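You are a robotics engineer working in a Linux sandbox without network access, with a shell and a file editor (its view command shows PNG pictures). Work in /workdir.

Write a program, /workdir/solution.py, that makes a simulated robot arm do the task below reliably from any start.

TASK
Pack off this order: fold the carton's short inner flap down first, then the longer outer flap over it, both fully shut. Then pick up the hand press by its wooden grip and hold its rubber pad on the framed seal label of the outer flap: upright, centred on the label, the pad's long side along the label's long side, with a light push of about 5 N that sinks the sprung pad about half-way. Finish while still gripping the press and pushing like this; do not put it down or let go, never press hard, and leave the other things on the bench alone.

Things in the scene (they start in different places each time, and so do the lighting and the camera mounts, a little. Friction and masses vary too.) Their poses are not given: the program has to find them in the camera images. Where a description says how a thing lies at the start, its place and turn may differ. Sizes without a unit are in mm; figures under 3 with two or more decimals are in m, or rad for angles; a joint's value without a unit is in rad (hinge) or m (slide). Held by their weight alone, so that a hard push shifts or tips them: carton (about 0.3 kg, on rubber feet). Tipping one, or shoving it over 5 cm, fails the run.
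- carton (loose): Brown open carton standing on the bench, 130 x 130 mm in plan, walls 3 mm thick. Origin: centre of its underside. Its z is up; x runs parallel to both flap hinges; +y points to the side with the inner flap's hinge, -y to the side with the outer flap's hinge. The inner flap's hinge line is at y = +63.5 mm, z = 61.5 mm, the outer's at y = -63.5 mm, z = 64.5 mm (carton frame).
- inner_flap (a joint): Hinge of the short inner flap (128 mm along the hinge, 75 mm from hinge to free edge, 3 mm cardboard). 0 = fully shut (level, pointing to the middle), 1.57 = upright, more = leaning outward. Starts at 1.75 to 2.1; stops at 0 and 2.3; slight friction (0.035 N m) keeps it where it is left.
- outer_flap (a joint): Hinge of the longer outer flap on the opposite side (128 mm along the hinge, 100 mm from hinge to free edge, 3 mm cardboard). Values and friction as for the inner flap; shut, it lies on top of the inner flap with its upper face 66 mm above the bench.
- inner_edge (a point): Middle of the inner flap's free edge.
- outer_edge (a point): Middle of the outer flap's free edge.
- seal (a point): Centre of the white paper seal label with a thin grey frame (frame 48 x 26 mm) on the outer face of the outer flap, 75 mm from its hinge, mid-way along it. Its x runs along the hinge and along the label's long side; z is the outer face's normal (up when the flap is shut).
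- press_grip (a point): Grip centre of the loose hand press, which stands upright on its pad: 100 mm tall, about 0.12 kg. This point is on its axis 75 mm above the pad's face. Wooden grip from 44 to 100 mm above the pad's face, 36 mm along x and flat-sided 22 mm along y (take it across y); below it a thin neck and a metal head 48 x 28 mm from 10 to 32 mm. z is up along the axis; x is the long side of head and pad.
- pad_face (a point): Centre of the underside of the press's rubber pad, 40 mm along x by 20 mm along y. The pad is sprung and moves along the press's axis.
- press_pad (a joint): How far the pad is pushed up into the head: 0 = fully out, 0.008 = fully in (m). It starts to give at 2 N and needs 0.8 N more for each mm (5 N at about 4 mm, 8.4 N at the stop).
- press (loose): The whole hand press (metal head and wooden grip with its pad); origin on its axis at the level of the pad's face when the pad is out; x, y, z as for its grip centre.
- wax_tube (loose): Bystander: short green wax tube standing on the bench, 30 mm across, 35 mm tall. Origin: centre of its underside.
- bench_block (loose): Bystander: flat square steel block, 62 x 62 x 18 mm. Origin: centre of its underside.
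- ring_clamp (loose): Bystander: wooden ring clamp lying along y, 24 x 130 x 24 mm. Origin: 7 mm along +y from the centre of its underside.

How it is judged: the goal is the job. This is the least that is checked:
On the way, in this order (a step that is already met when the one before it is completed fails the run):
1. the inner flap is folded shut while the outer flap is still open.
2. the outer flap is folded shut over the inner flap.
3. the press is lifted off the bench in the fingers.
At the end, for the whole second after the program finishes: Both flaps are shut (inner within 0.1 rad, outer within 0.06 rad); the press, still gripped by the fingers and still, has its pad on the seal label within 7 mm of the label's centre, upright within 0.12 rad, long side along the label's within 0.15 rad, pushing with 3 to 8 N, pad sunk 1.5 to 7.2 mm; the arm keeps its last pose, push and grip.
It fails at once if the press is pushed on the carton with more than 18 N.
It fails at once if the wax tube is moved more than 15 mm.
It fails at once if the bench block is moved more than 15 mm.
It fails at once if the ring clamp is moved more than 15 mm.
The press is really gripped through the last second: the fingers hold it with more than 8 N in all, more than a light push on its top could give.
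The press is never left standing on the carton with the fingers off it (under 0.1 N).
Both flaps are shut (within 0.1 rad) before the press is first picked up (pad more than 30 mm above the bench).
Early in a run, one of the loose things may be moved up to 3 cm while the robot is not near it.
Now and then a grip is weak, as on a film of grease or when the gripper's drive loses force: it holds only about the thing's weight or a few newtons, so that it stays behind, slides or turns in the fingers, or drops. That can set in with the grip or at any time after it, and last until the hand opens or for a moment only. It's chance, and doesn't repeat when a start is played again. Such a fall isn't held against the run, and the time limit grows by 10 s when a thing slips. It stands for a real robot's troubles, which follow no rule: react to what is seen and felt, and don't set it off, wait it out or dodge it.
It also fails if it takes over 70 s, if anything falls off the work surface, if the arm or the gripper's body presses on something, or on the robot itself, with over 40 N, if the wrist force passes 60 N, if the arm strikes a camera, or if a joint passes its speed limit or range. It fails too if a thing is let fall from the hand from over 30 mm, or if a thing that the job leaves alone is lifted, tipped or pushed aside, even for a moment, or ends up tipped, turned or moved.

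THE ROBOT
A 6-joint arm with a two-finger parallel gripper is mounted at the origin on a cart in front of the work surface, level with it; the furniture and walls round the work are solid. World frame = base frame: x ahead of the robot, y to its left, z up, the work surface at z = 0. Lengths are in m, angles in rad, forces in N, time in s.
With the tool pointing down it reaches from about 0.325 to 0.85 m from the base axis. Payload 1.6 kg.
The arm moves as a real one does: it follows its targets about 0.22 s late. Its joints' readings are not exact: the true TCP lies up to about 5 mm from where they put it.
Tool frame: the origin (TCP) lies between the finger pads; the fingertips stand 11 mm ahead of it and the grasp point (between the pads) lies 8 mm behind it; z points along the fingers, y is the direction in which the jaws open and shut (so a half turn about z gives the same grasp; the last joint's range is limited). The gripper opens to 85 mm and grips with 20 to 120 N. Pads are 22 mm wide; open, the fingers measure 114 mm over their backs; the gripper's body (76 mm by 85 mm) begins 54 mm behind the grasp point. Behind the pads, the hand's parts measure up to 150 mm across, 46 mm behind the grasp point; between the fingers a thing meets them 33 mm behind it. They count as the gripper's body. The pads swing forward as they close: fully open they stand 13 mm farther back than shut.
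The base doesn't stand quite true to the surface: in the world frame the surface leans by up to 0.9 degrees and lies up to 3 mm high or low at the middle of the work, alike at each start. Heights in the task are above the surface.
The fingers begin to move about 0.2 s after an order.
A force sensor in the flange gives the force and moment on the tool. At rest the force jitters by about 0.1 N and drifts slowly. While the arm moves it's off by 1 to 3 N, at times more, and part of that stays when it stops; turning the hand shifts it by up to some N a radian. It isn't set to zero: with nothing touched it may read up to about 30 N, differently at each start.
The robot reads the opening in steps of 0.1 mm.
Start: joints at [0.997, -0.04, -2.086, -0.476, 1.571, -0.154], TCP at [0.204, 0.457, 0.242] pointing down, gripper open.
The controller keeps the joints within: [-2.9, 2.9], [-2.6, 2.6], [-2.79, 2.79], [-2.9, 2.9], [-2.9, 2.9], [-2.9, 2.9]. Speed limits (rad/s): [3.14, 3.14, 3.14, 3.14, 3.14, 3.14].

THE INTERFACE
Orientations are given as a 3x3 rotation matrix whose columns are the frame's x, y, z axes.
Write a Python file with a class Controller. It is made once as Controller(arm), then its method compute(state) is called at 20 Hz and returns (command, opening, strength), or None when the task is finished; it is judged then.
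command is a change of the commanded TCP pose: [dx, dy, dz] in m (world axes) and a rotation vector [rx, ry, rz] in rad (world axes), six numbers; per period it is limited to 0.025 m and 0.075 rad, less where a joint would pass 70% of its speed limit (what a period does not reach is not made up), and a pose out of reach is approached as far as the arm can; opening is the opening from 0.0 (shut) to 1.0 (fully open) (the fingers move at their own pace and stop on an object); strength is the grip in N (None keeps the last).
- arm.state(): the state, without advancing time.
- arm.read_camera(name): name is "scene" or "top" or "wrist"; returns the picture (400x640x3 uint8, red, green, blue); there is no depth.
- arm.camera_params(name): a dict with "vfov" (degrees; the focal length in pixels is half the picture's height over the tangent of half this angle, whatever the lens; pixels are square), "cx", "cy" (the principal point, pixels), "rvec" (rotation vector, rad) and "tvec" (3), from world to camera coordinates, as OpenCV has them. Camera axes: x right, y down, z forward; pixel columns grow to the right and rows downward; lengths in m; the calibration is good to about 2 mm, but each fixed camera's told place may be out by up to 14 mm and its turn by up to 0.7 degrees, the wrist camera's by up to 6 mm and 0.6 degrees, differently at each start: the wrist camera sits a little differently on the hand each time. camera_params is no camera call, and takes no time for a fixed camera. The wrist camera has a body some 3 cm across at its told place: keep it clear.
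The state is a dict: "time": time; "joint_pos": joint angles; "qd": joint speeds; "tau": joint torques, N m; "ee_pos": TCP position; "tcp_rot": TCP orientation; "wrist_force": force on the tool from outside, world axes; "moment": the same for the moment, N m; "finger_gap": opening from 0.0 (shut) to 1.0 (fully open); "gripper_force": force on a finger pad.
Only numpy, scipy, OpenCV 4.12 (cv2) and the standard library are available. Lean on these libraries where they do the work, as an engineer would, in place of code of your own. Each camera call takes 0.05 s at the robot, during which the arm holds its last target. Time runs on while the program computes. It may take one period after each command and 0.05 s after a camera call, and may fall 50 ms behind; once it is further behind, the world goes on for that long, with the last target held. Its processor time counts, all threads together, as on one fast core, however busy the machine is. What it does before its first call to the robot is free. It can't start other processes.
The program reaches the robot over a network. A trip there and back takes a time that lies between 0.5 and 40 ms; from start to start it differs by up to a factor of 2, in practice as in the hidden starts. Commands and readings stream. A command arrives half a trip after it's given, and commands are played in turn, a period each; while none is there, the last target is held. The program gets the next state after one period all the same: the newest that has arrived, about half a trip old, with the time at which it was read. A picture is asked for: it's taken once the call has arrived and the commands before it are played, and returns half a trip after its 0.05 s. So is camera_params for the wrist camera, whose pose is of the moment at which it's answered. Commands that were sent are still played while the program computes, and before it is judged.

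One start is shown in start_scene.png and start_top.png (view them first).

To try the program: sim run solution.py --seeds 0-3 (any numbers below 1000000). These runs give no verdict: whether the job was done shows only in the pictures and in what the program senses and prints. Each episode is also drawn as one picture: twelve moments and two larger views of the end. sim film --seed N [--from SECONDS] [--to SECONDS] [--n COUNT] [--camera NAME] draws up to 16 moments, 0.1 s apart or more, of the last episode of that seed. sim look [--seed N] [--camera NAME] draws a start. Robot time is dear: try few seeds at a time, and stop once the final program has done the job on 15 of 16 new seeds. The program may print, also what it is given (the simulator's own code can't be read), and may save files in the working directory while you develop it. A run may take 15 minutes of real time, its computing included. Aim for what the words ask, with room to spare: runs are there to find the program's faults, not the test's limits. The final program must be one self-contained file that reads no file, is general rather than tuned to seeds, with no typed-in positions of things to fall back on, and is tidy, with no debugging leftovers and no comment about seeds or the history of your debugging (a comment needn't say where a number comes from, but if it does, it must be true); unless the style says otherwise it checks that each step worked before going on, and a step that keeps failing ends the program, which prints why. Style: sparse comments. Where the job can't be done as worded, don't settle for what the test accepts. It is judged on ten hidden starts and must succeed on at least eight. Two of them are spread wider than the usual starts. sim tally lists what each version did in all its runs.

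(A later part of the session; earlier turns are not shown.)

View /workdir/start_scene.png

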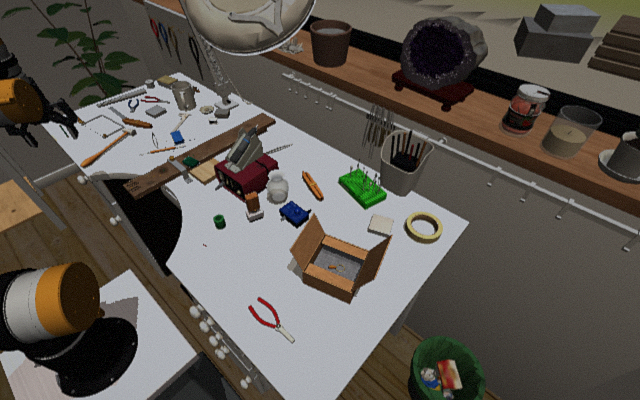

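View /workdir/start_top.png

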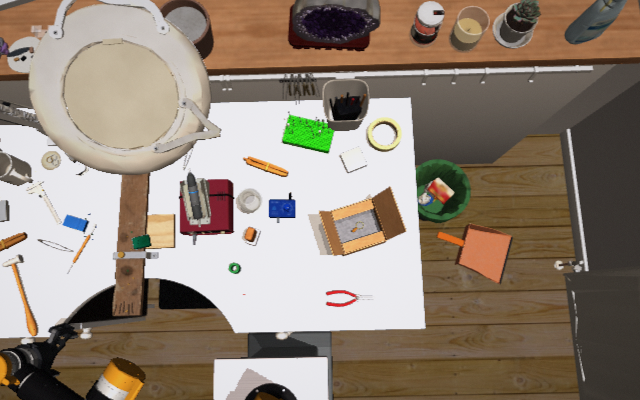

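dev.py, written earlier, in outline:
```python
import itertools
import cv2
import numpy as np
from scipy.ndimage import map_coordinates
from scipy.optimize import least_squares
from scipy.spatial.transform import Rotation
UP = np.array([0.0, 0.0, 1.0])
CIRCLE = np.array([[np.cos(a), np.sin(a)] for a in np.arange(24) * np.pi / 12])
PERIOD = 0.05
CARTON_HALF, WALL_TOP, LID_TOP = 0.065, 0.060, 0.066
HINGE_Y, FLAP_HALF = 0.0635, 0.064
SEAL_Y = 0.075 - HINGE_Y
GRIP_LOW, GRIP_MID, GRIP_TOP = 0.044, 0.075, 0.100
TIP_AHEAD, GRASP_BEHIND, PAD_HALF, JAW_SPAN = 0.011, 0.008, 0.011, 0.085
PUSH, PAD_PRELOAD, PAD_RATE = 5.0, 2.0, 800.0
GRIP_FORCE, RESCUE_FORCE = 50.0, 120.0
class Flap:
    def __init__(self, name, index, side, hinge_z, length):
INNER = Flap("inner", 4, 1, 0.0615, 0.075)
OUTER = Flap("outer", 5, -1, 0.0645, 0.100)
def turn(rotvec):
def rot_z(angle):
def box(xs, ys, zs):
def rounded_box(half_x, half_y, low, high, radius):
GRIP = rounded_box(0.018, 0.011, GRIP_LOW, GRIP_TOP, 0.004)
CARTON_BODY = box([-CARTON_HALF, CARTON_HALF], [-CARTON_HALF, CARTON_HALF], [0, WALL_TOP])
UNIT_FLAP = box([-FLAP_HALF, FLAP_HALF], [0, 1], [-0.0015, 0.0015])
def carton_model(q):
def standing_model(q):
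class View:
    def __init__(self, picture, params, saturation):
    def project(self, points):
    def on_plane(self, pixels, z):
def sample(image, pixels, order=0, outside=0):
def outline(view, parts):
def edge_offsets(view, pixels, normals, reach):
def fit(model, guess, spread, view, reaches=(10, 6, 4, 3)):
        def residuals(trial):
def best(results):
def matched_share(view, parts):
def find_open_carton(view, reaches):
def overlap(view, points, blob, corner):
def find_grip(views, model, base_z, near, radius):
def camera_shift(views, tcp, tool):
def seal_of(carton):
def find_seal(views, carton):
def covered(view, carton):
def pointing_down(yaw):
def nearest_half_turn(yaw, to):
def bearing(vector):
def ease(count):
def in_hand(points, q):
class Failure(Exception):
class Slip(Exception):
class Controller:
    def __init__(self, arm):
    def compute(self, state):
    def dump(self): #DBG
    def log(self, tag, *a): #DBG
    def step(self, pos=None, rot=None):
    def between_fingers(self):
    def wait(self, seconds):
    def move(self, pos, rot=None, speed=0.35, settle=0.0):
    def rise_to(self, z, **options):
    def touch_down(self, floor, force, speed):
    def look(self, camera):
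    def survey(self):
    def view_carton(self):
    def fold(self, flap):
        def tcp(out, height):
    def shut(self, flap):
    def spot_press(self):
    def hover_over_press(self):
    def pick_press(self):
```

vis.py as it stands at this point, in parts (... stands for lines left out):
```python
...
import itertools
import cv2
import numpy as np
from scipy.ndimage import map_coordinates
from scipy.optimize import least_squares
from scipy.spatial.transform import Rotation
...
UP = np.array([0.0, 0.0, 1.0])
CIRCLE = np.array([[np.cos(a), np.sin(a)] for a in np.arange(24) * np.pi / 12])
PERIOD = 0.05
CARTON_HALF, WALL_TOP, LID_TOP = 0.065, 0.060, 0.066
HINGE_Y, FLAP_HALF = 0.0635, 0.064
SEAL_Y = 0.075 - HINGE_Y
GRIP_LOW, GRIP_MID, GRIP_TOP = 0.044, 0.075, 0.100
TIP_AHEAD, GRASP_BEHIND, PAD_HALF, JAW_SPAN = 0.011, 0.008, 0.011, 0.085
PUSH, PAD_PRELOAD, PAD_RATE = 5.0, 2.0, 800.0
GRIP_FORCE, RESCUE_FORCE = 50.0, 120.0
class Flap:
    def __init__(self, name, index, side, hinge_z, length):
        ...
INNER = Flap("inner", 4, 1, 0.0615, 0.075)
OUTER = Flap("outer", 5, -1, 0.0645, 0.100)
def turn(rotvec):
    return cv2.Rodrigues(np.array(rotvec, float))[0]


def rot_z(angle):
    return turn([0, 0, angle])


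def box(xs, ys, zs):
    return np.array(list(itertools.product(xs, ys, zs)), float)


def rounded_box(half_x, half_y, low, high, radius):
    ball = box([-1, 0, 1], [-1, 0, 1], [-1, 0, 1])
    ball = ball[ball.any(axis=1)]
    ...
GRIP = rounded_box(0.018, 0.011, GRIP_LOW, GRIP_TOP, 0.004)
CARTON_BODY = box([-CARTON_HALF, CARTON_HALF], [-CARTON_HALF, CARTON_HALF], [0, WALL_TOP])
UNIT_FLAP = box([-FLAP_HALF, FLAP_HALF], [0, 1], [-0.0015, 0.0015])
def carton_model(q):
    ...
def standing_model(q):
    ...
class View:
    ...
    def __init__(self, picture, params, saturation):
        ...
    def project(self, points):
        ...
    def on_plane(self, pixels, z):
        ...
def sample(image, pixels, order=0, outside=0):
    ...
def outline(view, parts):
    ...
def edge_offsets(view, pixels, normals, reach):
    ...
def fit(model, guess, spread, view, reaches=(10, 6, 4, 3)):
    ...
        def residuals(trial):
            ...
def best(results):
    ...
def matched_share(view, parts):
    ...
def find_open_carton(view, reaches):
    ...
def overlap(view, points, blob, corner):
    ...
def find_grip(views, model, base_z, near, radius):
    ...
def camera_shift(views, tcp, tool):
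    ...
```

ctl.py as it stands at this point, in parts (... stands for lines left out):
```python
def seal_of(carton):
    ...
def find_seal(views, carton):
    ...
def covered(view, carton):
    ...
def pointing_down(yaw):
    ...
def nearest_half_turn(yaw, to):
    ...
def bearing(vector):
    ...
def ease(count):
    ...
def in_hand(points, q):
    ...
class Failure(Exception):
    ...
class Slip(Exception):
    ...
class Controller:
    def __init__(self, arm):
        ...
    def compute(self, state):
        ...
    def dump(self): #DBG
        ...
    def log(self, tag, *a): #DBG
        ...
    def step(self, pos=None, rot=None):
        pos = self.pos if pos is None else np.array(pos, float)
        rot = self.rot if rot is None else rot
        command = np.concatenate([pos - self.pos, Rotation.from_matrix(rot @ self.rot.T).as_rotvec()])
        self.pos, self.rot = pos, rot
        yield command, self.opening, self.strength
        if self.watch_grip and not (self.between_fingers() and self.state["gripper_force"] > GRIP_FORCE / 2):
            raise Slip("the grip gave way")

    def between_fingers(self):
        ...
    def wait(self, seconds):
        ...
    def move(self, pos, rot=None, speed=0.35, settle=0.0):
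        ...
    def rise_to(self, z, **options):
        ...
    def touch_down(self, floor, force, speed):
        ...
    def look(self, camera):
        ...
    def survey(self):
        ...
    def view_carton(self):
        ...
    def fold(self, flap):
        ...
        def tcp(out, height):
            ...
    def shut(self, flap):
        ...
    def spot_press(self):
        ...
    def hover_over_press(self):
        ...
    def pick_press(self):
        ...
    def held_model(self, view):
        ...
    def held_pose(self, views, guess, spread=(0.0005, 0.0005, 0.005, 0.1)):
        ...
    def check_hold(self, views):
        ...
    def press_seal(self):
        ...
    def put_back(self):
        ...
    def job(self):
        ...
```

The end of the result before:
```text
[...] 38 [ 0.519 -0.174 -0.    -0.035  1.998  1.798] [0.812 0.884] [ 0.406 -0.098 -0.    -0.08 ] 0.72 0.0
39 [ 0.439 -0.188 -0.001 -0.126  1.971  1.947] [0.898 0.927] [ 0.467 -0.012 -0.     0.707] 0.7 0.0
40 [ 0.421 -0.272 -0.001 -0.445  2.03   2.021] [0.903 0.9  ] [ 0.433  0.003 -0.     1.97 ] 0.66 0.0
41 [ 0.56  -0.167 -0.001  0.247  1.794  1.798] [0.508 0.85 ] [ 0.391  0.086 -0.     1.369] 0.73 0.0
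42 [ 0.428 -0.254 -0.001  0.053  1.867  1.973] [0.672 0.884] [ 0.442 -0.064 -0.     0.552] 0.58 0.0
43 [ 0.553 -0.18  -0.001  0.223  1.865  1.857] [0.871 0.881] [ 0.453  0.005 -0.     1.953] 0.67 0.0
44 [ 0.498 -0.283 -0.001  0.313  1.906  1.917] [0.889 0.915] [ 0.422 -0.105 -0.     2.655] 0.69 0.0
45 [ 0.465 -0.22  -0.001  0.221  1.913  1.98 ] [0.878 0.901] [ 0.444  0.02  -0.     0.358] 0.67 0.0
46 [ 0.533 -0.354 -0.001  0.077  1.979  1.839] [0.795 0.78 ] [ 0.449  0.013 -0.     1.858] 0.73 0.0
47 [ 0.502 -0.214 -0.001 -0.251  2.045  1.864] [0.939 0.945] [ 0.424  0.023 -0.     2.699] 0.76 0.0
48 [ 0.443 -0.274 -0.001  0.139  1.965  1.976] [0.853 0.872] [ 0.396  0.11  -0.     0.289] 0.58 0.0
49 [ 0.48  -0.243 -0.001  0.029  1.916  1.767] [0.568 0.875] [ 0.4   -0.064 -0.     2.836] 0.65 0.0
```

```bash
cd /workdir; sim run dev.py --seeds 19,23,28,33,35,41
```

```text
seed 19: ran (36.13 s, 0.27 s of it while the program computed)
  peaks (forces smoothed over 0.04 s; joint_speed as a share of its limit): {'wrist_N': 8.6, 'joint_speed': 0.42}
  printed:
    0.0 #1 rough [ 0.6107 -0.1713 -0.0009 -0.2859  1.8679  1.9813] 0.9445 [ 0.4972 -0.0904 -0.      0.3837] 0.6976
    3.3 #3 carton [ 0.5752 -0.1893 -0.0017 -0.2945  1.8753  2.0006] 0.8978 [0.0029 0.0029 0.0013]
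    6.0 #4 view [ 0.5732 -0.1897 -0.0016 -0.2929  1.8872  2.0046] 0.9732
    11.4 #4 touched 0.0044
    13.3 #5 view [ 0.5735 -0.1894 -0.001  -0.2925  0.0149  2.0092] 0.9674
    19.2 #5 touched 0.0038
    21.0 #6 view [ 0.5734 -0.1902  0.0006 -0.2967  0.0224 -0.0107] 0.9488
    24.1 #7 press [ 0.49   -0.1067 -0.001   0.3515] 0.8524
    25.3 #8 press [ 0.489  -0.1066 -0.0014  0.3374] 0.8804
    27.2 #9 held [-0.0013 -0.0008  0.0021  0.    ] 0.8327 0.2508 50.6353
    27.9 #10 hold [-0.0013 -0.0008  0.0022  0.0011] 0.7979 50.5737
    28.8 #11 hold [-0.0013 -0.0008  0.0021  0.0002] 0.785 50.541
    30.2 #12 hold [-0.0013 -0.0009  0.0021  0.0029] 0.8294 50.5114
    30.2 #12 seal [ 0.5789 -0.1774  0.0666] [0.0021 0.0017 0.    ] -0.0
    31.5 #13 hold [-0.0013 -0.0008  0.0021  0.0022] 0.6629 50.5049
    34.6 #13 pushed 4.7466 sunk 0.0036 lid 0.0657 off [ 0.0001 -0.0001]
    34.6 #14 hold [-0.0013 -0.0008  0.0021 -0.    ] 0.6972 50.886
    Done: both flaps are shut and the press is held on the seal.
    /workdir/d/r_124583.pkl
seed 23: stopped at 27.32 s: the program stopped with an error, or used up its computing time (27.32 s, 0.26 s of it while the program computed)
  peaks (forces smoothed over 0.04 s; joint_speed as a share of its limit): {'wrist_N': 11.61, 'joint_speed': 0.41}
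  printed:
    Traceback (most recent call last):
      File "/workdir/dev.py", line 337, in compute
        return next(self.steps)
      File "/workdir/dev.py", line 637, in job
        yield from self.put_back()
      File "/workdir/dev.py", line 607, in put_back
        guesses = self.held * [1, 1, 0, 0] + box([0], [0], np.arange(-0.008, 0.04, 0.006), np.arange(-0.6, 0.7, 0.2))
                                             ~~~^^^^^^^^^^^^^^^^^^^^^^^^^^^^^^^^^^^^^^^^^^^^^^^^^^^^^^^^^^^^^^^^^^^^^
    TypeError: box() takes 3 positional arguments but 4 were given
    0.0 #1 rough [ 0.4909 -0.2022 -0.0007 -0.2648  1.9899  2.0289] 0.9733 [ 0.448  -0.0546 -0.      0.1679] 0.686
    3.2 #3 carton [ 0.4755 -0.2032 -0.     -0.2535  1.9741  2.0598] 0.9339 [ 0.0005 -0.0005  0.0061]
    5.9 #4 view [ 0.4775 -0.2007 -0.0004 -0.252   1.9845  2.0595] 0.9574
    11.6 #4 touched 0.0038
    13.4 #5 view [ 0.4779 -0.1998  0.0001 -0.2534  0.0169  2.0739] 0.9576
    19.4 #5 touched 0.0036
    21.2 #6 view [ 0.4777 -0.2005  0.0013 -0.2581  0.0254 -0.0095] 0.9237
    24.0 #7 press [ 0.4449 -0.0494 -0.      0.1425] 0.8311
    25.2 #8 press [ 0.4446 -0.0488 -0.0006  0.1429] 0.8745
    27.1 #9 held [-0.0011 -0.0006  0.0024  0.    ] 0.858 0.252 43.7129
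    Gripping again: the grip gave way.
    27.3 #9 SLIP 0.2544 22.8761 [ 0.4447 -0.0488  0.0684]
seed 28: ran (38.06 s, 0.25 s of it while the program computed)
  peaks (forces smoothed over 0.04 s; joint_speed as a share of its limit): {'wrist_N': 9.74, 'joint_speed': 0.43}
  printed:
    0.0 #1 rough [ 0.4892 -0.2695 -0.001  -0.299   1.7646  1.865 ] 0.9238 [ 0.4374  0.1662 -0.      0.6671] 0.6866
    3.4 #3 carton [ 0.4935 -0.2887 -0.0004 -0.3055  1.7706  1.8704] 0.8521 [-0.0011  0.0024 -0.0011]
    6.1 #4 view [ 0.4897 -0.29   -0.0007 -0.3039  1.7855  1.8592] 0.9493
    11.4 #4 touched 0.0041
    13.3 #5 view [ 0.4898 -0.2894  0.0001 -0.303   0.0143  1.8647] 0.9571
    19.1 #5 touched 0.0034
    20.9 #6 view [ 0.4895 -0.2905  0.0017 -0.3073  0.0206 -0.0122] 0.9603
    24.3 #7 press [0.4281 0.1441 0.     0.5101] 0.8584
    25.5 #8 press [ 0.4271  0.1436 -0.0002  0.4895] 0.8996
    27.4 #9 held [-0.0023 -0.0016  0.0053  0.    ] 0.7177 0.2508 50.7237
    28.1 #10 hold [-0.0023 -0.0017  0.0057 -0.0089] 0.6978 50.5895
    29.1 #11 hold [-0.0023 -0.0017  0.0057 -0.0082] 0.6867 50.5921
    31.9 #12 hold [-0.0023 -0.0016  0.0056 -0.0065] 0.7159 50.6178
    31.9 #12 seal [ 0.4964 -0.2772  0.0677] [0.0034 0.0024 0.    ] -0.0008
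    33.3 #13 hold [-0.0023 -0.0016  0.0056 -0.0057] 0.5824 50.6107
    36.5 #13 pushed 5.2396 sunk 0.0036 lid 0.0651 off [ 0.0001 -0.0001]
    36.5 #14 hold [-0.0023 -0.0016  0.0056 -0.0066] 0.6029 51.0515
    Done: both flaps are shut and the press is held on the seal.
    /workdir/d/r_103913.pkl
seed 33: ran (35.03 s, 0.23 s of it while the program computed)
  peaks (forces smoothed over 0.04 s; joint_speed as a share of its limit): {'wrist_N': 10.65, 'joint_speed': 0.53}
  printed:
    0.0 #1 rough [ 0.4456 -0.2232 -0.0004  2.9859  1.981   1.8826] 0.9641 [ 0.4242 -0.0533 -0.      1.7317] 0.7597
    3.3 #3 carton [ 0.4475 -0.2217 -0.0002 -0.1663  1.9662  1.8777] 0.9699 [-0.0061  0.      0.    ]
    5.9 #4 view [ 0.4483 -0.2216 -0.0002 -0.1662  1.9706  1.8678] 0.9747
    11.6 #4 touched 0.0039
    13.4 #5 view [ 0.4486 -0.2199  0.0003 -0.1664  0.0157  1.888 ] 0.9666
    19.2 #5 touched 0.0036
    21.0 #6 view [ 0.4487 -0.2209  0.0019 -0.1685  0.0232 -0.0099] 0.9309
    22.5 #7 press [ 0.4328 -0.0422  0.0004  1.775 ] 0.8636
    23.7 #8 press [ 0.4326 -0.0414 -0.0002  1.7706] 0.8851
    25.6 #9 held [-0.0013 -0.0004  0.0029  0.    ] 0.7831 0.252 50.6593
    26.3 #10 hold [-0.0013 -0.0005  0.003  -0.0005] 0.7808 50.5381
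    27.2 #11 hold [-0.0013 -0.0005  0.003   0.0004] 0.7664 50.5302
    29.2 #12 hold [-0.0013 -0.0005  0.0032 -0.0021] 0.7166 50.4328
    29.2 #12 seal [ 0.4493 -0.2101  0.0679] [-0.0014 -0.0005  0.    ] 0.0006
    30.5 #13 hold [-0.0012 -0.0005  0.0031 -0.0024] 0.6696 50.4402
    33.5 #13 pushed 4.9369 sunk 0.0036 lid 0.0664 off [ 0.0001 -0.0001]
    33.5 #14 hold [-0.0013 -0.0006  0.0032 -0.005 ] 0.6605 51.048
    Done: both flaps are shut and the press is held on the seal.
    /workdir/d/r_191210.pkl
seed 35: stopped at 31.87 s: the program stopped with an error, or used up its computing time (31.87 s, 0.29 s of it while the program computed)
  peaks (forces smoothed over 0.04 s; joint_speed as a share of its limit): {'wrist_N': 10.24, 'joint_speed': 0.47}
  printed:
    Traceback (most recent call last):
      File "/workdir/dev.py", line 337, in compute
        return next(self.steps)
      File "/workdir/dev.py", line 637, in job
        yield from self.put_back()
      File "/workdir/dev.py", line 607, in put_back
        guesses = self.held * [1, 1, 0, 0] + box([0], [0], np.arange(-0.008, 0.04, 0.006), np.arange(-0.6, 0.7, 0.2))
                                             ~~~^^^^^^^^^^^^^^^^^^^^^^^^^^^^^^^^^^^^^^^^^^^^^^^^^^^^^^^^^^^^^^^^^^^^^
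    TypeError: box() takes 3 positional arguments but 4 were given
    0.0 #1 rough [ 0.4537 -0.3327 -0.0002  3.448   1.7773  1.7315] 0.6675 [ 0.4773 -0.0574 -0.      1.0713] 0.6216
    3.6 #3 carton [ 0.4511 -0.3224 -0.0003  0.3011  1.7807  1.7489] 0.7323 [ 0.0048 -0.0011 -0.0019]
    6.3 #4 view [ 0.4356 -0.3046 -0.0003  0.3019  1.7857  1.7372] 0.9564
    11.6 #4 touched 0.0045
    13.5 #5 view [ 0.4351 -0.3018 -0.      0.3029  0.0129  1.7662] 0.9483
    19.0 #5 touched 0.0041
    20.8 #6 view [ 0.4355 -0.3028  0.0011  0.302   0.0216 -0.011 ] 0.9374
    24.0 #7 press [ 0.478  -0.059  -0.0005  1.0842] 0.7187
    25.2 #8 press [ 0.4783 -0.0594 -0.0013  1.1121] 0.8306
    27.1 #9 held [-0.0014 -0.0009  0.0033  0.    ] 0.8175 0.252 50.7041
    27.8 #10 hold [-0.0015 -0.0009  0.0034  0.0004] 0.8187 50.6064
    28.7 #11 hold [-0.0015 -0.0009  0.0034  0.0018] 0.8216 50.5936
    30.8 #12 hold [-0.0015 -0.0009  0.003   0.0049] 0.6604 50.5337
    30.8 #12 seal [ 0.431  -0.2913  0.0671] [-0.0011  0.0006  0.    ] -0.001
    Gripping again: the grip gave way.
    31.8 #12 SLIP 0.2556 21.0335 [ 0.4277 -0.293   0.1449]
seed 41: ran (37.38 s, 0.23 s of it while the program computed)
  peaks (forces smoothed over 0.04 s; joint_speed as a share of its limit): {'wrist_N': 8.54, 'joint_speed': 0.42}
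  printed:
    0.0 #1 rough [ 0.6026 -0.1692 -0.0006  0.2633  1.8156  1.8194] 0.9266 [ 0.4223  0.0833 -0.      1.3869] 0.7142
    3.3 #3 carton [ 0.6155 -0.1785 -0.0013  0.2681  1.8467  1.7941] 0.9079 [-0.0019  0.      0.0056]
    5.9 #4 view [ 0.6149 -0.1773 -0.0015  0.2663  1.8601  1.8037] 0.9405
    11.4 #4 touched 0.004
    13.3 #5 view [ 0.6142 -0.1747 -0.0008  0.2659  0.0149  1.8333] 0.9278
    19.0 #5 touched 0.0032
    20.8 #6 view [ 0.6147 -0.1754  0.      0.2647  0.0247 -0.0112] 0.9102
    24.4 #7 press [ 0.4613  0.0756 -0.0014  1.5009] 0.8689
    25.6 #8 press [ 0.4606  0.0755 -0.0016  1.479 ] 0.9241
    27.6 #9 held [-0.0003 -0.0011  0.0021  0.    ] 0.7483 0.2508 50.8949
    28.2 #10 hold [-0.0003 -0.0011  0.0021 -0.0027] 0.7181 50.7529
    29.2 #11 hold [-0.0003 -0.0011  0.0021 -0.0009] 0.7124 50.7526
    31.3 #12 hold [-0.0003 -0.001   0.0021  0.0026] 0.7071 50.7304
    31.3 #12 seal [ 0.6131 -0.1654  0.066 ] [ 0.0015 -0.0011  0.    ] -0.0038
    32.6 #13 hold [-0.0002 -0.0011  0.0021  0.0004] 0.6243 50.7089
    35.9 #13 pushed 4.5868 sunk 0.0036 lid 0.0648 off [ 0.0002 -0.    ]
    35.9 #14 hold [-0.0002 -0.0011  0.0021  0.0009] 0.6216 51.2863
    Done: both flaps are shut and the press is held on the seal.
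    /workdir/d/r_142675.pkl
seed 19 drawn, picture: /workdir/pics/film_12_19.png
seed 23 drawn, picture: /workdir/pics/film_12_23.png
seed 28 drawn, picture: /workdir/pics/film_12_28.png
seed 33 drawn, picture: /workdir/pics/film_12_33.png
seed 35 drawn, picture: /workdir/pics/film_12_35.png
seed 41 drawn, picture: /workdir/pics/film_12_41.png
6 run
```

```bash
cd /workdir; python3 - <<'E'
s=open('vis.py').read()
s=s.replace('''def box(xs, ys, zs):
    return np.array(list(itertools.product(xs, ys, zs)), float)''','''def box(*axes):
    return np.array(list(itertools.product(*axes)), float)''')
open('vis.py','w').write(s)
s=open('ctl.py').read()
s=s.replace('> GRIP_FORCE / 2','> 0.8 * GRIP_FORCE')
open('ctl.py','w').write(s)
E
cat vis.py ctl.py > dev.py; sim run dev.py --seeds 50-57 > o.txt; grep -vE "rough|view|touched| hold |drawn" o.txt
```

```text
seed 50: ran (36.66 s, 0.29 s of it while the program computed)
  peaks (forces smoothed over 0.04 s; joint_speed as a share of its limit): {'wrist_N': 9.72, 'joint_speed': 0.46}
  printed:
    3.3 #3 carton [ 0.468  -0.2186 -0.0011  0.3098  1.8436  1.9801] 0.9609 [-0.0011 -0.0027  0.0021]
    24.3 #7 press [ 0.4058 -0.0373 -0.0004  1.2907] 0.8044
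    25.5 #8 press [ 0.4056 -0.038  -0.0011  1.3078] 0.8771
    27.4 #9 held [-0.0004 -0.0005  0.0014  0.    ] 0.8677 0.252 50.6637
    30.8 #12 seal [ 0.4647 -0.2077  0.0671] [-0.0016 -0.002   0.    ] -0.0004
    35.1 #13 pushed 4.672 sunk 0.0036 lid 0.066 off [ 0.0001 -0.0001]
    Done: both flaps are shut and the press is held on the seal.
    /workdir/d/r_158462.pkl
seed 51: ran (34.82 s, 0.27 s of it while the program computed)
  peaks (forces smoothed over 0.04 s; joint_speed as a share of its limit): {'wrist_N': 9.25, 'joint_speed': 0.54}
  printed:
    3.4 #3 carton [ 0.4692 -0.2678 -0.0011 -0.214   1.9217  1.8821] 0.9443 [ 0.      0.0016 -0.0029]
    22.5 #7 press [ 0.4725 -0.0462 -0.0007  2.007 ] 0.8607
    23.7 #8 press [ 0.4715 -0.046  -0.0011  1.9874] 0.8899
    25.6 #9 held [-0.0027 -0.0014  0.0064  0.    ] 0.6677 0.2508 50.9607
    29.0 #12 seal [ 0.4709 -0.2567  0.0669] [0.0003 0.003  0.    ] 0.0018
    33.3 #13 pushed 4.7035 sunk 0.0036 lid 0.0664 off [ 0.0001 -0.0001]
    Done: both flaps are shut and the press is held on the seal.
    /workdir/d/r_163254.pkl
seed 52: ran (36.03 s, 0.27 s of it while the program computed)
  peaks (forces smoothed over 0.04 s; joint_speed as a share of its limit): {'wrist_N': 9.16, 'joint_speed': 0.47}
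  printed:
    3.5 #3 carton [ 0.6261 -0.2212 -0.0016 -0.3217  1.9418  2.0945] 0.9231 [ 0.0037  0.0005 -0.0029]
    23.1 #7 press [ 0.4943 -0.0373 -0.0017  1.3596] 0.8727
    24.3 #8 press [ 0.4944 -0.0373 -0.0016  1.3596] 0.9219
    26.2 #9 held [-0.0003 -0.0004  0.0017  0.    ] 0.8468 0.2508 50.8009
    30.1 #12 seal [ 0.6301 -0.2106  0.0658] [-0.0022 -0.0009  0.    ] -0.0023
    34.5 #13 pushed 5.2537 sunk 0.0036 lid 0.0653 off [ 0.0001 -0.0001]
    Done: both flaps are shut and the press is held on the seal.
    /workdir/d/r_161164.pkl
seed 53: ran (36.28 s, 0.22 s of it while the program computed)
  peaks (forces smoothed over 0.04 s; joint_speed as a share of its limit): {'wrist_N': 9.97, 'joint_speed': 0.47}
  printed:
    3.6 #3 carton [ 0.4248 -0.3218 -0.0016  0.2834  1.7959  1.988 ] 0.7284 [-0.0013  0.0013  0.0016]
    23.0 #7 press [ 0.4639  0.0512 -0.0023  0.3276] 0.7792
    24.2 #8 press [ 0.4632  0.0509 -0.003   0.3535] 0.8893
    26.2 #9 held [-0.0027 -0.001   0.0065  0.    ] 0.7119 0.2508 50.7231
    30.5 #12 seal [ 0.4206 -0.3102  0.0653] [-0.0006  0.0001  0.    ] -0.0012
    34.7 #13 pushed 4.9176 sunk 0.0036 lid 0.0666 off [ 0.0001 -0.0001]
    Done: both flaps are shut and the press is held on the seal.
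    /workdir/d/r_147704.pkl
seed 54: ran (36.58 s, 0.38 s of it while the program computed)
  peaks (forces smoothed over 0.04 s; joint_speed as a share of its limit): {'wrist_N': 8.07, 'joint_speed': 0.42}
  printed:
    3.7 #3 carton [ 0.5347 -0.3564 -0.0007  0.0499  1.7699  1.8712] 0.7026 [ 0.0016  0.0029 -0.0024]
    23.5 #7 press [ 0.4562 -0.0314 -0.0007  2.2029] 0.8525
    24.7 #8 press [ 0.4552 -0.0312 -0.001   2.1928] 0.8994
    26.6 #9 held [-0.0026 -0.0012  0.0055  0.    ] 0.7395 0.2508 50.9259
    30.6 #12 seal [ 0.5337 -0.3457  0.0669] [0.0013 0.0036 0.    ] -0.0014
    35.0 #13 pushed 5.2632 sunk 0.0036 lid 0.0656 off [ 0.0001 -0.0002]
    Done: both flaps are shut and the press is held on the seal.
    /workdir/d/r_163161.pkl
seed 55: ran (35.4 s, 0.28 s of it while the program computed)
  peaks (forces smoothed over 0.04 s; joint_speed as a share of its limit): {'wrist_N': 13.41, 'joint_speed': 0.52}
  printed:
    3.2 #3 carton [ 0.4506 -0.2149 -0.0002 -0.2054  1.8702  2.0167] 0.9447 [-0.004   0.0013  0.0048]
    22.7 #7 press [ 0.4899 -0.0344  0.0005  1.4592] 0.8112
    23.9 #8 press [ 0.4903 -0.0344 -0.0003  1.4605] 0.8583
    25.8 #9 held [-0.0008 -0.0007  0.0031  0.    ] 0.8046 0.2508 50.7722
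    29.7 #12 seal [ 0.4532 -0.2026  0.0678] [-0.0017 -0.0016  0.    ] 0.0037
    33.9 #13 pushed 4.3952 sunk 0.0036 lid 0.0669 off [ 0.0001 -0.0001]
    Done: both flaps are shut and the press is held on the seal.
    /workdir/d/r_73180.pkl
seed 56: ran (36.78 s, 0.26 s of it while the program computed)
  peaks (forces smoothed over 0.04 s; joint_speed as a share of its limit): {'wrist_N': 12.26, 'joint_speed': 0.43}
  printed:
    3.5 #3 carton [ 0.5034 -0.2939 -0.0026  0.1701  2.0687  2.0145] 0.7778 [-0.0037 -0.0013  0.0021]
    24.4 #7 press [ 0.4592 -0.1028 -0.0029  1.1055] 0.8381
    25.6 #8 press [ 0.4586 -0.1032 -0.0035  1.128 ] 0.885
    27.6 #9 held [-0.0029 -0.0011  0.0076  0.    ] 0.6909 0.2508 50.7179
    30.9 #12 seal [ 0.5006 -0.2808  0.0645] [ 0.0009 -0.      0.    ] -0.0007
    35.2 #13 pushed 5.0978 sunk 0.0036 lid 0.0662 off [ 0.0001 -0.0001]
    Done: both flaps are shut and the press is held on the seal.
    /workdir/d/r_149712.pkl
seed 57: ran (43.03 s, 0.37 s of it while the program computed)
  peaks (forces smoothed over 0.04 s; joint_speed as a share of its limit): {'wrist_N': 9.25, 'joint_speed': 0.43}
  printed:
    3.6 #3 carton [ 0.5201 -0.3028 -0.0009 -0.1055  1.8963  1.8024] 0.9326 [-0.0019  0.0003  0.0056]
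    23.6 #7 press [ 0.4596 -0.0071 -0.0009 -0.0751] 0.8098
    24.8 #8 press [ 0.459  -0.0066 -0.0017 -0.0685] 0.8829
    26.7 #9 held [-0.0011 -0.0008  0.0025  0.    ] 0.7671 0.2508 50.2512
    Gripping again: the grip gave way.
    26.8 #9 SLIP 0.2544 20.8846 [ 0.459  -0.0071  0.0674]
    26.8 #10 putback [-0.0011 -0.0009  0.0025 -0.0041] 0.774 20.8846
    27.3 #11 lowered 0.2556 20.4833
    30.2 #12 press [ 0.4606 -0.0061 -0.001  -0.0939] 0.8186
    31.4 #13 press [ 0.4598 -0.0055 -0.0017 -0.0851] 0.8887
    33.3 #14 held [-0.0009 -0.0008  0.0023  0.    ] 0.7654 0.2508 50.7149
    37.1 #17 seal [ 0.5215 -0.2914  0.0668] [0.0003 0.0006 0.    ] -0.0011
    41.5 #18 pushed 5.2547 sunk 0.0036 lid 0.0657 off [ 0.0001 -0.0001]
    Done: both flaps are shut and the press is held on the seal.
    /workdir/d/r_172143.pkl
8 run
```

```bash
cd /workdir; cat > t5.py <<'E'
from dev import *
import pickle,sys
np.set_printoptions(precision=2,suppress=True,linewidth=200)
def load(D,k):
    class A:
        read_camera=lambda s,n:D[k][1]
        camera_params=lambda s,n:D[k][2]
    c=Controller(A()); c.state=D[k][3]; c.shift=D[k][4]; f=View(D[1][1],D[1][2],.2); st=D[1][3]
    c.mount=st['tcp_rot'].T@(f.pos-st['ee_pos']),st['tcp_rot'].T@f.rot
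    return c,c.look(D[k][0])
if __name__=='__main__':
  O=[]
  for f in ('163254','149712','158462','147704'):
    D,L=pickle.load(open(f'd/r_{f}.pkl','rb'))
    for k in (9,14):
        c,V=load(D,k); q,s=c.held_pose(V,np.array([0,0,.002,0]),[.003,.002,.004,0])
        I=cv2.resize((255*(D[k][1][170:400,200:360,::-1]/255)**.6).astype('uint8'),None,fx=2.5,fy=2.5)
        p=c.held_model(V[0])(q); w,n=outline(V[0],p)
        for u in w@V[0].project(p[0]): cv2.circle(I,(int((u[0]-199.5)*2.5),int((u[1]-169.5)*2.5)),1,(255,0,255),-1)
        O.append(I)
  cv2.imwrite('/tmp/a.png',np.vstack([np.hstack(O[::2]),np.hstack(O[1::2])]))
  D,L=pickle.load(open('d/r_172143.pkl','rb'))
  print([(round(st['time'],2),round(st['gripper_force'],1),round(st['ee_pos'][2]*1e3,1).item(),round(st['wrist_force'][2],1).item()) for st,p,t in L if 26.5<st['time']<28.6])
E
python3 t5.py
```

View /tmp/a.png

```text
[(26.54, 50.6, 67.4, 0.8), (26.59, 50.6, 67.4, 1.0), (26.64, 50.3, 67.4, 1.0), (26.69, 50.3, 67.4, 0.9), (26.82, 20.9, 67.4, 1.1), (27.04, 20.7, 67.4, 0.3), (27.09, 20.5, 67.5, -0.6), (27.14, 20.5, 67.6, -1.5), (27.19, 20.5, 67.7, -1.3), (27.24, 20.5, 67.9, -1.3), (27.29, 20.5, 68.1, -1.2), (27.34, 20.5, 68.2, -1.5), (27.47, 20.5, 68.4, -1.6), (27.52, 20.5, 68.4, -1.9), (27.57, 20.5, 68.4, -2.0), (27.62, 20.5, 68.4, -1.9), (27.67, 20.5, 68.4, -1.0), (27.72, 20.5, 68.0, -1.4), (27.77, 20.7, 67.5, -0.1), (27.82, 20.7, 67.0, 0.7), (27.87, 20.8, 66.3, 2.0), (27.92, 20.8, 65.6, 2.6), (27.97, 20.8, 64.9, 2.7), (28.02, 20.8, 64.1, 2.3), (28.07, 20.8, 63.6, 2.2), (28.12, 0.0, 62.9, 0.7), (28.17, 0.0, 62.5, 0.8), (28.22, 0.0, 62.3, 0.7), (28.27, 0.0, 62.2, 0.8), (28.32, 0.0, 62.1, 0.9), (28.37, 0.0, 62.1, 0.6), (28.42, 0.0, 62.0, 0.5), (28.47, 0.0, 62.0, 0.9), (28.52, 0.0, 62.0, 0.6), (28.57, 0.0, 62.0, 0.6)]
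```

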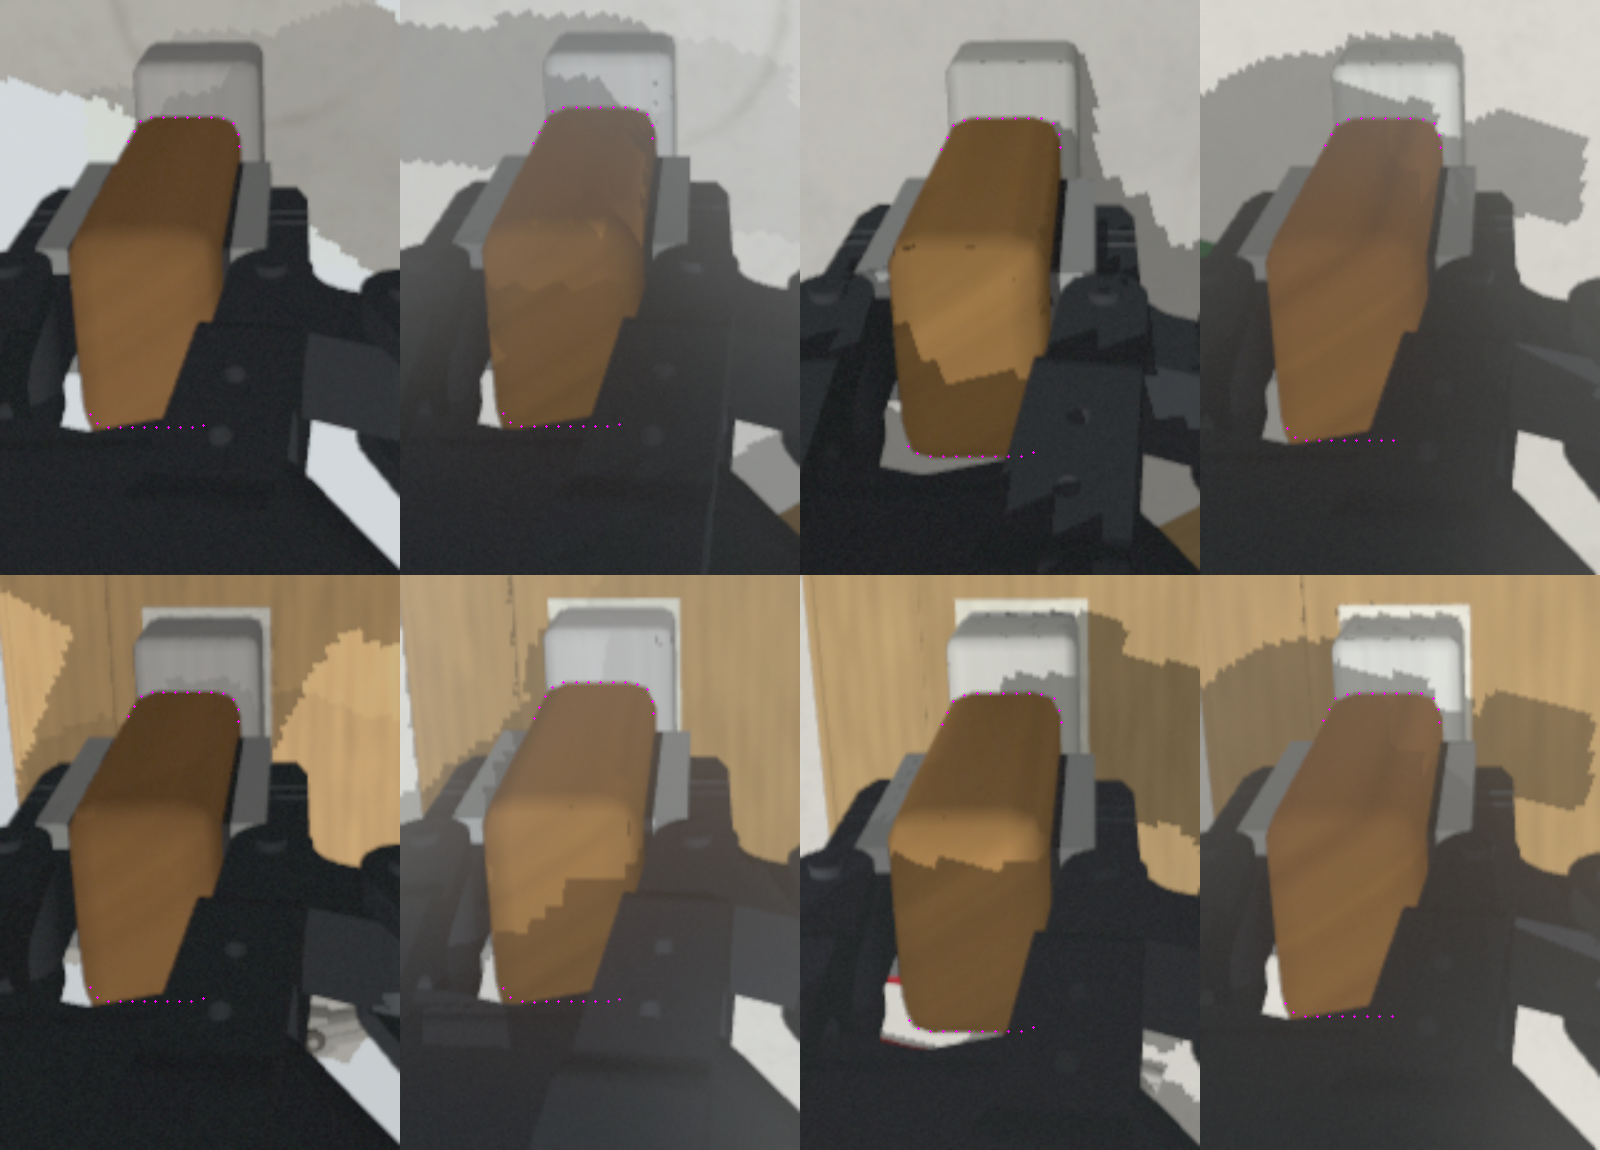

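```bash
cd /workdir; cat > inj0.py <<'E'

Base=Controller
class Controller(Base):
    def press_seal(self):
        pad = in_hand(np.zeros(3), self.held); rot = pointing_down(nearest_half_turn(self.carton[3], bearing(self.carton)))
        goal=seal_of(self.carton) - rot @ (pad + [.05, 0, 0.025]); p0=self.pos.copy()
        k=int(abs(self.D[0][2]['tvec'][0])*1e6); frac={147704:.15,163161:.45,163254:2}[k]
        for c in self.move(goal,rot,speed=.28):
            yield c
            if np.linalg.norm(self.pos-p0)>frac*np.linalg.norm(goal-p0): self.opening=.3
            if self.state['gripper_force']<10: break
        if frac>1:
            yield from self.move(goal+rot@[.04,0,.008]); self.opening=.3
        yield from self.wait(.6); self.opening=.65
        yield from self.rise_to(.3); yield from self.move(self.pos+self.rot@[-.04,0,0],settle=.6)
        self.look('wrist'); self.look('scene')
E
cat dev.py inj0.py > devi.py; sim run devi.py --seeds 51,53,54 | grep -E "seed|peaks|pkl"; python3 -c "
import pickle,cv2,numpy as np
O=[]
for f in (147704,163161,163254):
    D,L=pickle.load(open(f'd/r_{f}.pkl','rb')); O.append(np.hstack([D[-2][1],D[-1][1]])[...,::-1]); import shutil; shutil.copy(f'd/r_{f}.pkl',f'd/drop_{f}.pkl')
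cv2.imwrite('/tmp/a.png',np.vstack(O))
from scipy.optimize import least_squares
Q=np.array([s['joint_pos'] for s,p,t in L]);P=np.array([s['ee_pos'] for s,p,t in L])
r=P[:,0]*np.cos(Q[:,0])+P[:,1]*np.sin(Q[:,0]); 
A=np.c_[np.ones(len(Q)),np.sin(Q[:,1]),np.cos(Q[:,1]),np.sin(Q[:,1]-Q[:,2]),np.cos(Q[:,1]-Q[:,2])]
print(np.linalg.lstsq(A,np.c_[r,P[:,2]])[0].round(3))
"
```

View /tmp/a.png

```text
seed 51: ran (40.91 s, 0.46 s of it while the program computed)
  peaks (forces smoothed over 0.04 s; joint_speed as a share of its limit): {'wrist_N': 9.8, 'joint_speed': 0.53}
    /workdir/d/r_163254.pkl
seed 53: ran (44.5 s, 0.42 s of it while the program computed)
  peaks (forces smoothed over 0.04 s; joint_speed as a share of its limit): {'wrist_N': 10.42, 'joint_speed': 0.67}
    /workdir/d/r_147704.pkl
seed 54: ran (44.62 s, 0.65 s of it while the program computed)
  peaks (forces smoothed over 0.04 s; joint_speed as a share of its limit): {'wrist_N': 8.25, 'joint_speed': 0.42}
    /workdir/d/r_163161.pkl
seed 51 drawn, picture: /workdir/pics/film_23_51.png
seed 53 drawn, picture: /workdir/pics/film_23_53.png
seed 54 drawn, picture: /workdir/pics/film_23_54.png
[[ 0.205  0.034]
 [ 0.367 -0.   ]
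 [ 0.     0.368]
 [ 0.342 -0.001]
 [ 0.001  0.345]]
```

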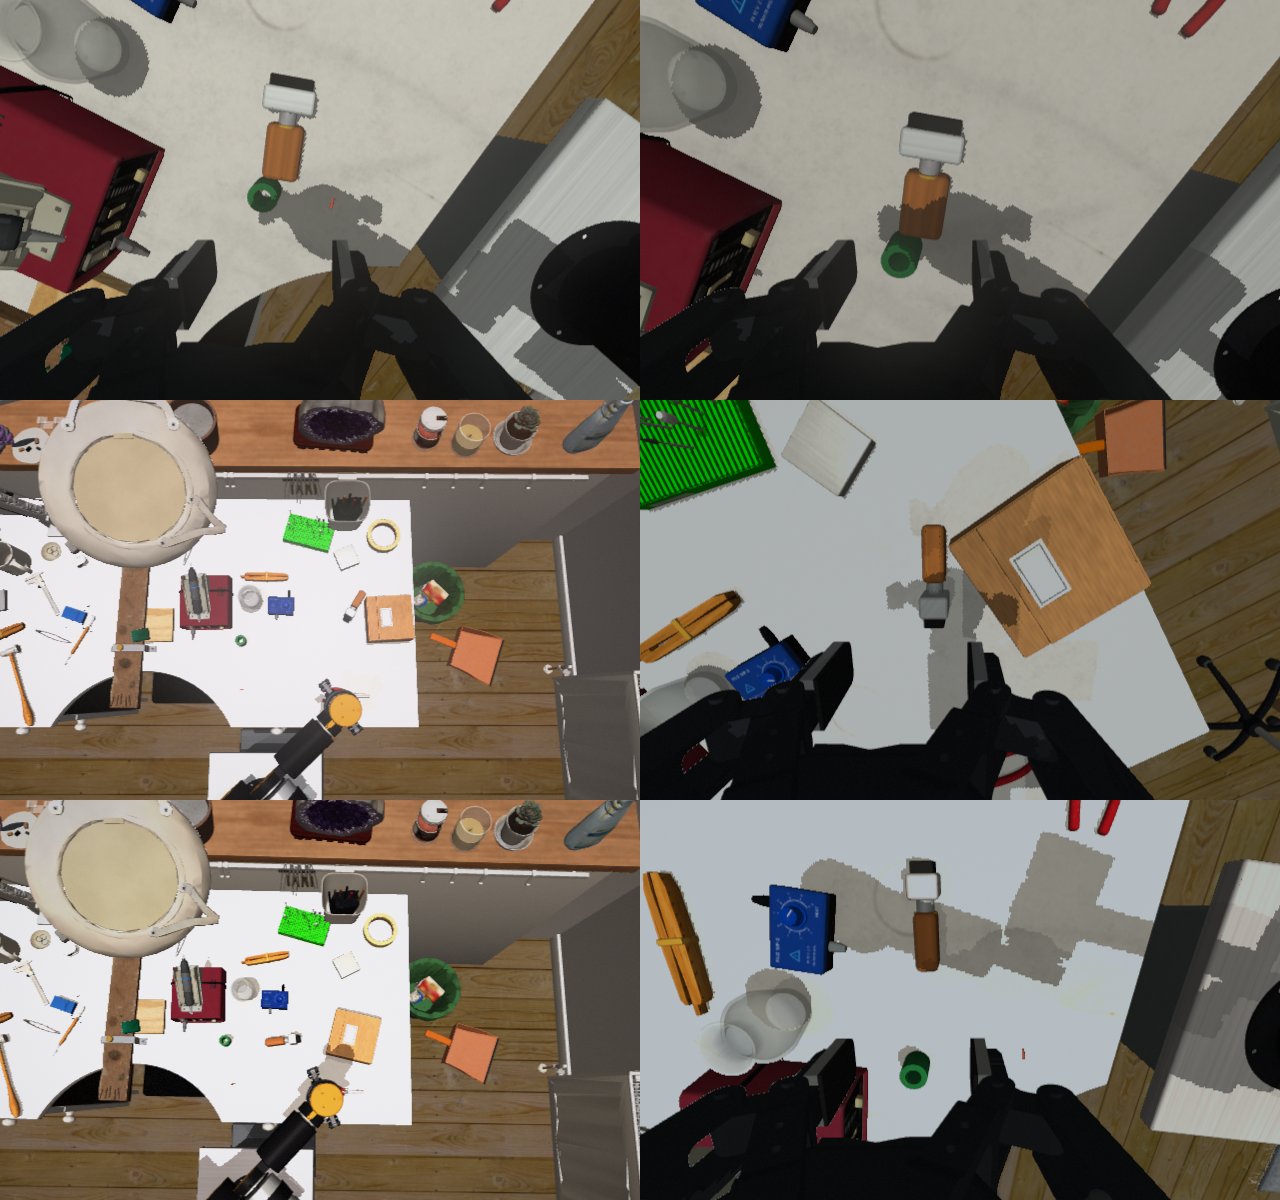

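```bash
cd /workdir; cat > t6.py <<'E'
from t5 import *
import glob
for f in sorted(glob.glob('d/r_*.pkl')):
    D,L=pickle.load(open(f,'rb'))
    if len(D)!=15: continue
    im=D[13][1].astype(float); co=cv2.resize(D[13][1],None,fx=.25,fy=.25,interpolation=3).reshape(-1,3); hz=.8*np.percentile(co.min(1),1); w=co[(co.min(1)>.75*co.max(1))&(co[:,1]>70)].mean(0)-hz
    im=(im-hz)*w.mean()/w; o=[]
    for P in (im[130:170,220:380],im[200:240,200:225],im[240:255,255:275],im[285:330,243:262]):
        r,g,b=P.reshape(-1,3).T; o.append(np.r_[np.percentile(g/r,[5,95]),np.median((g-b)/(r-b))])
    print(*o)
E
python3 t6.py
```

```text
[0.76 0.78 0.6 ] [0.76 1.   0.59] [0.56 0.61 0.49] [0.57 0.61 0.48]
[0.74 0.78 0.55] [0.75 0.99 0.53] [0.58 0.7  0.46] [0.57 0.62 0.47]
[0.72 0.73 0.53] [0.7  1.   0.53] [0.52 0.56 0.43] [0.53 0.56 0.43]
[0.75 0.77 0.55] [0.77 1.   0.54] [0.62 0.66 0.45] [0.58 0.62 0.47]
[0.75 0.76 0.57] [0.75 1.   0.57] [0.54 0.6  0.49] [0.56 0.6  0.49]
[0.73 0.75 0.54] [0.73 1.01 0.54] [0.63 0.66 0.5 ] [0.64 0.66 0.5 ]
[0.73 0.74 0.52] [0.72 1.02 0.51] [0.57 0.63 0.49] [0.6  0.62 0.49]
[0.69 0.7  0.49] [0.67 1.   0.5 ] [0.49 0.56 0.44] [0.52 0.56 0.44]
```

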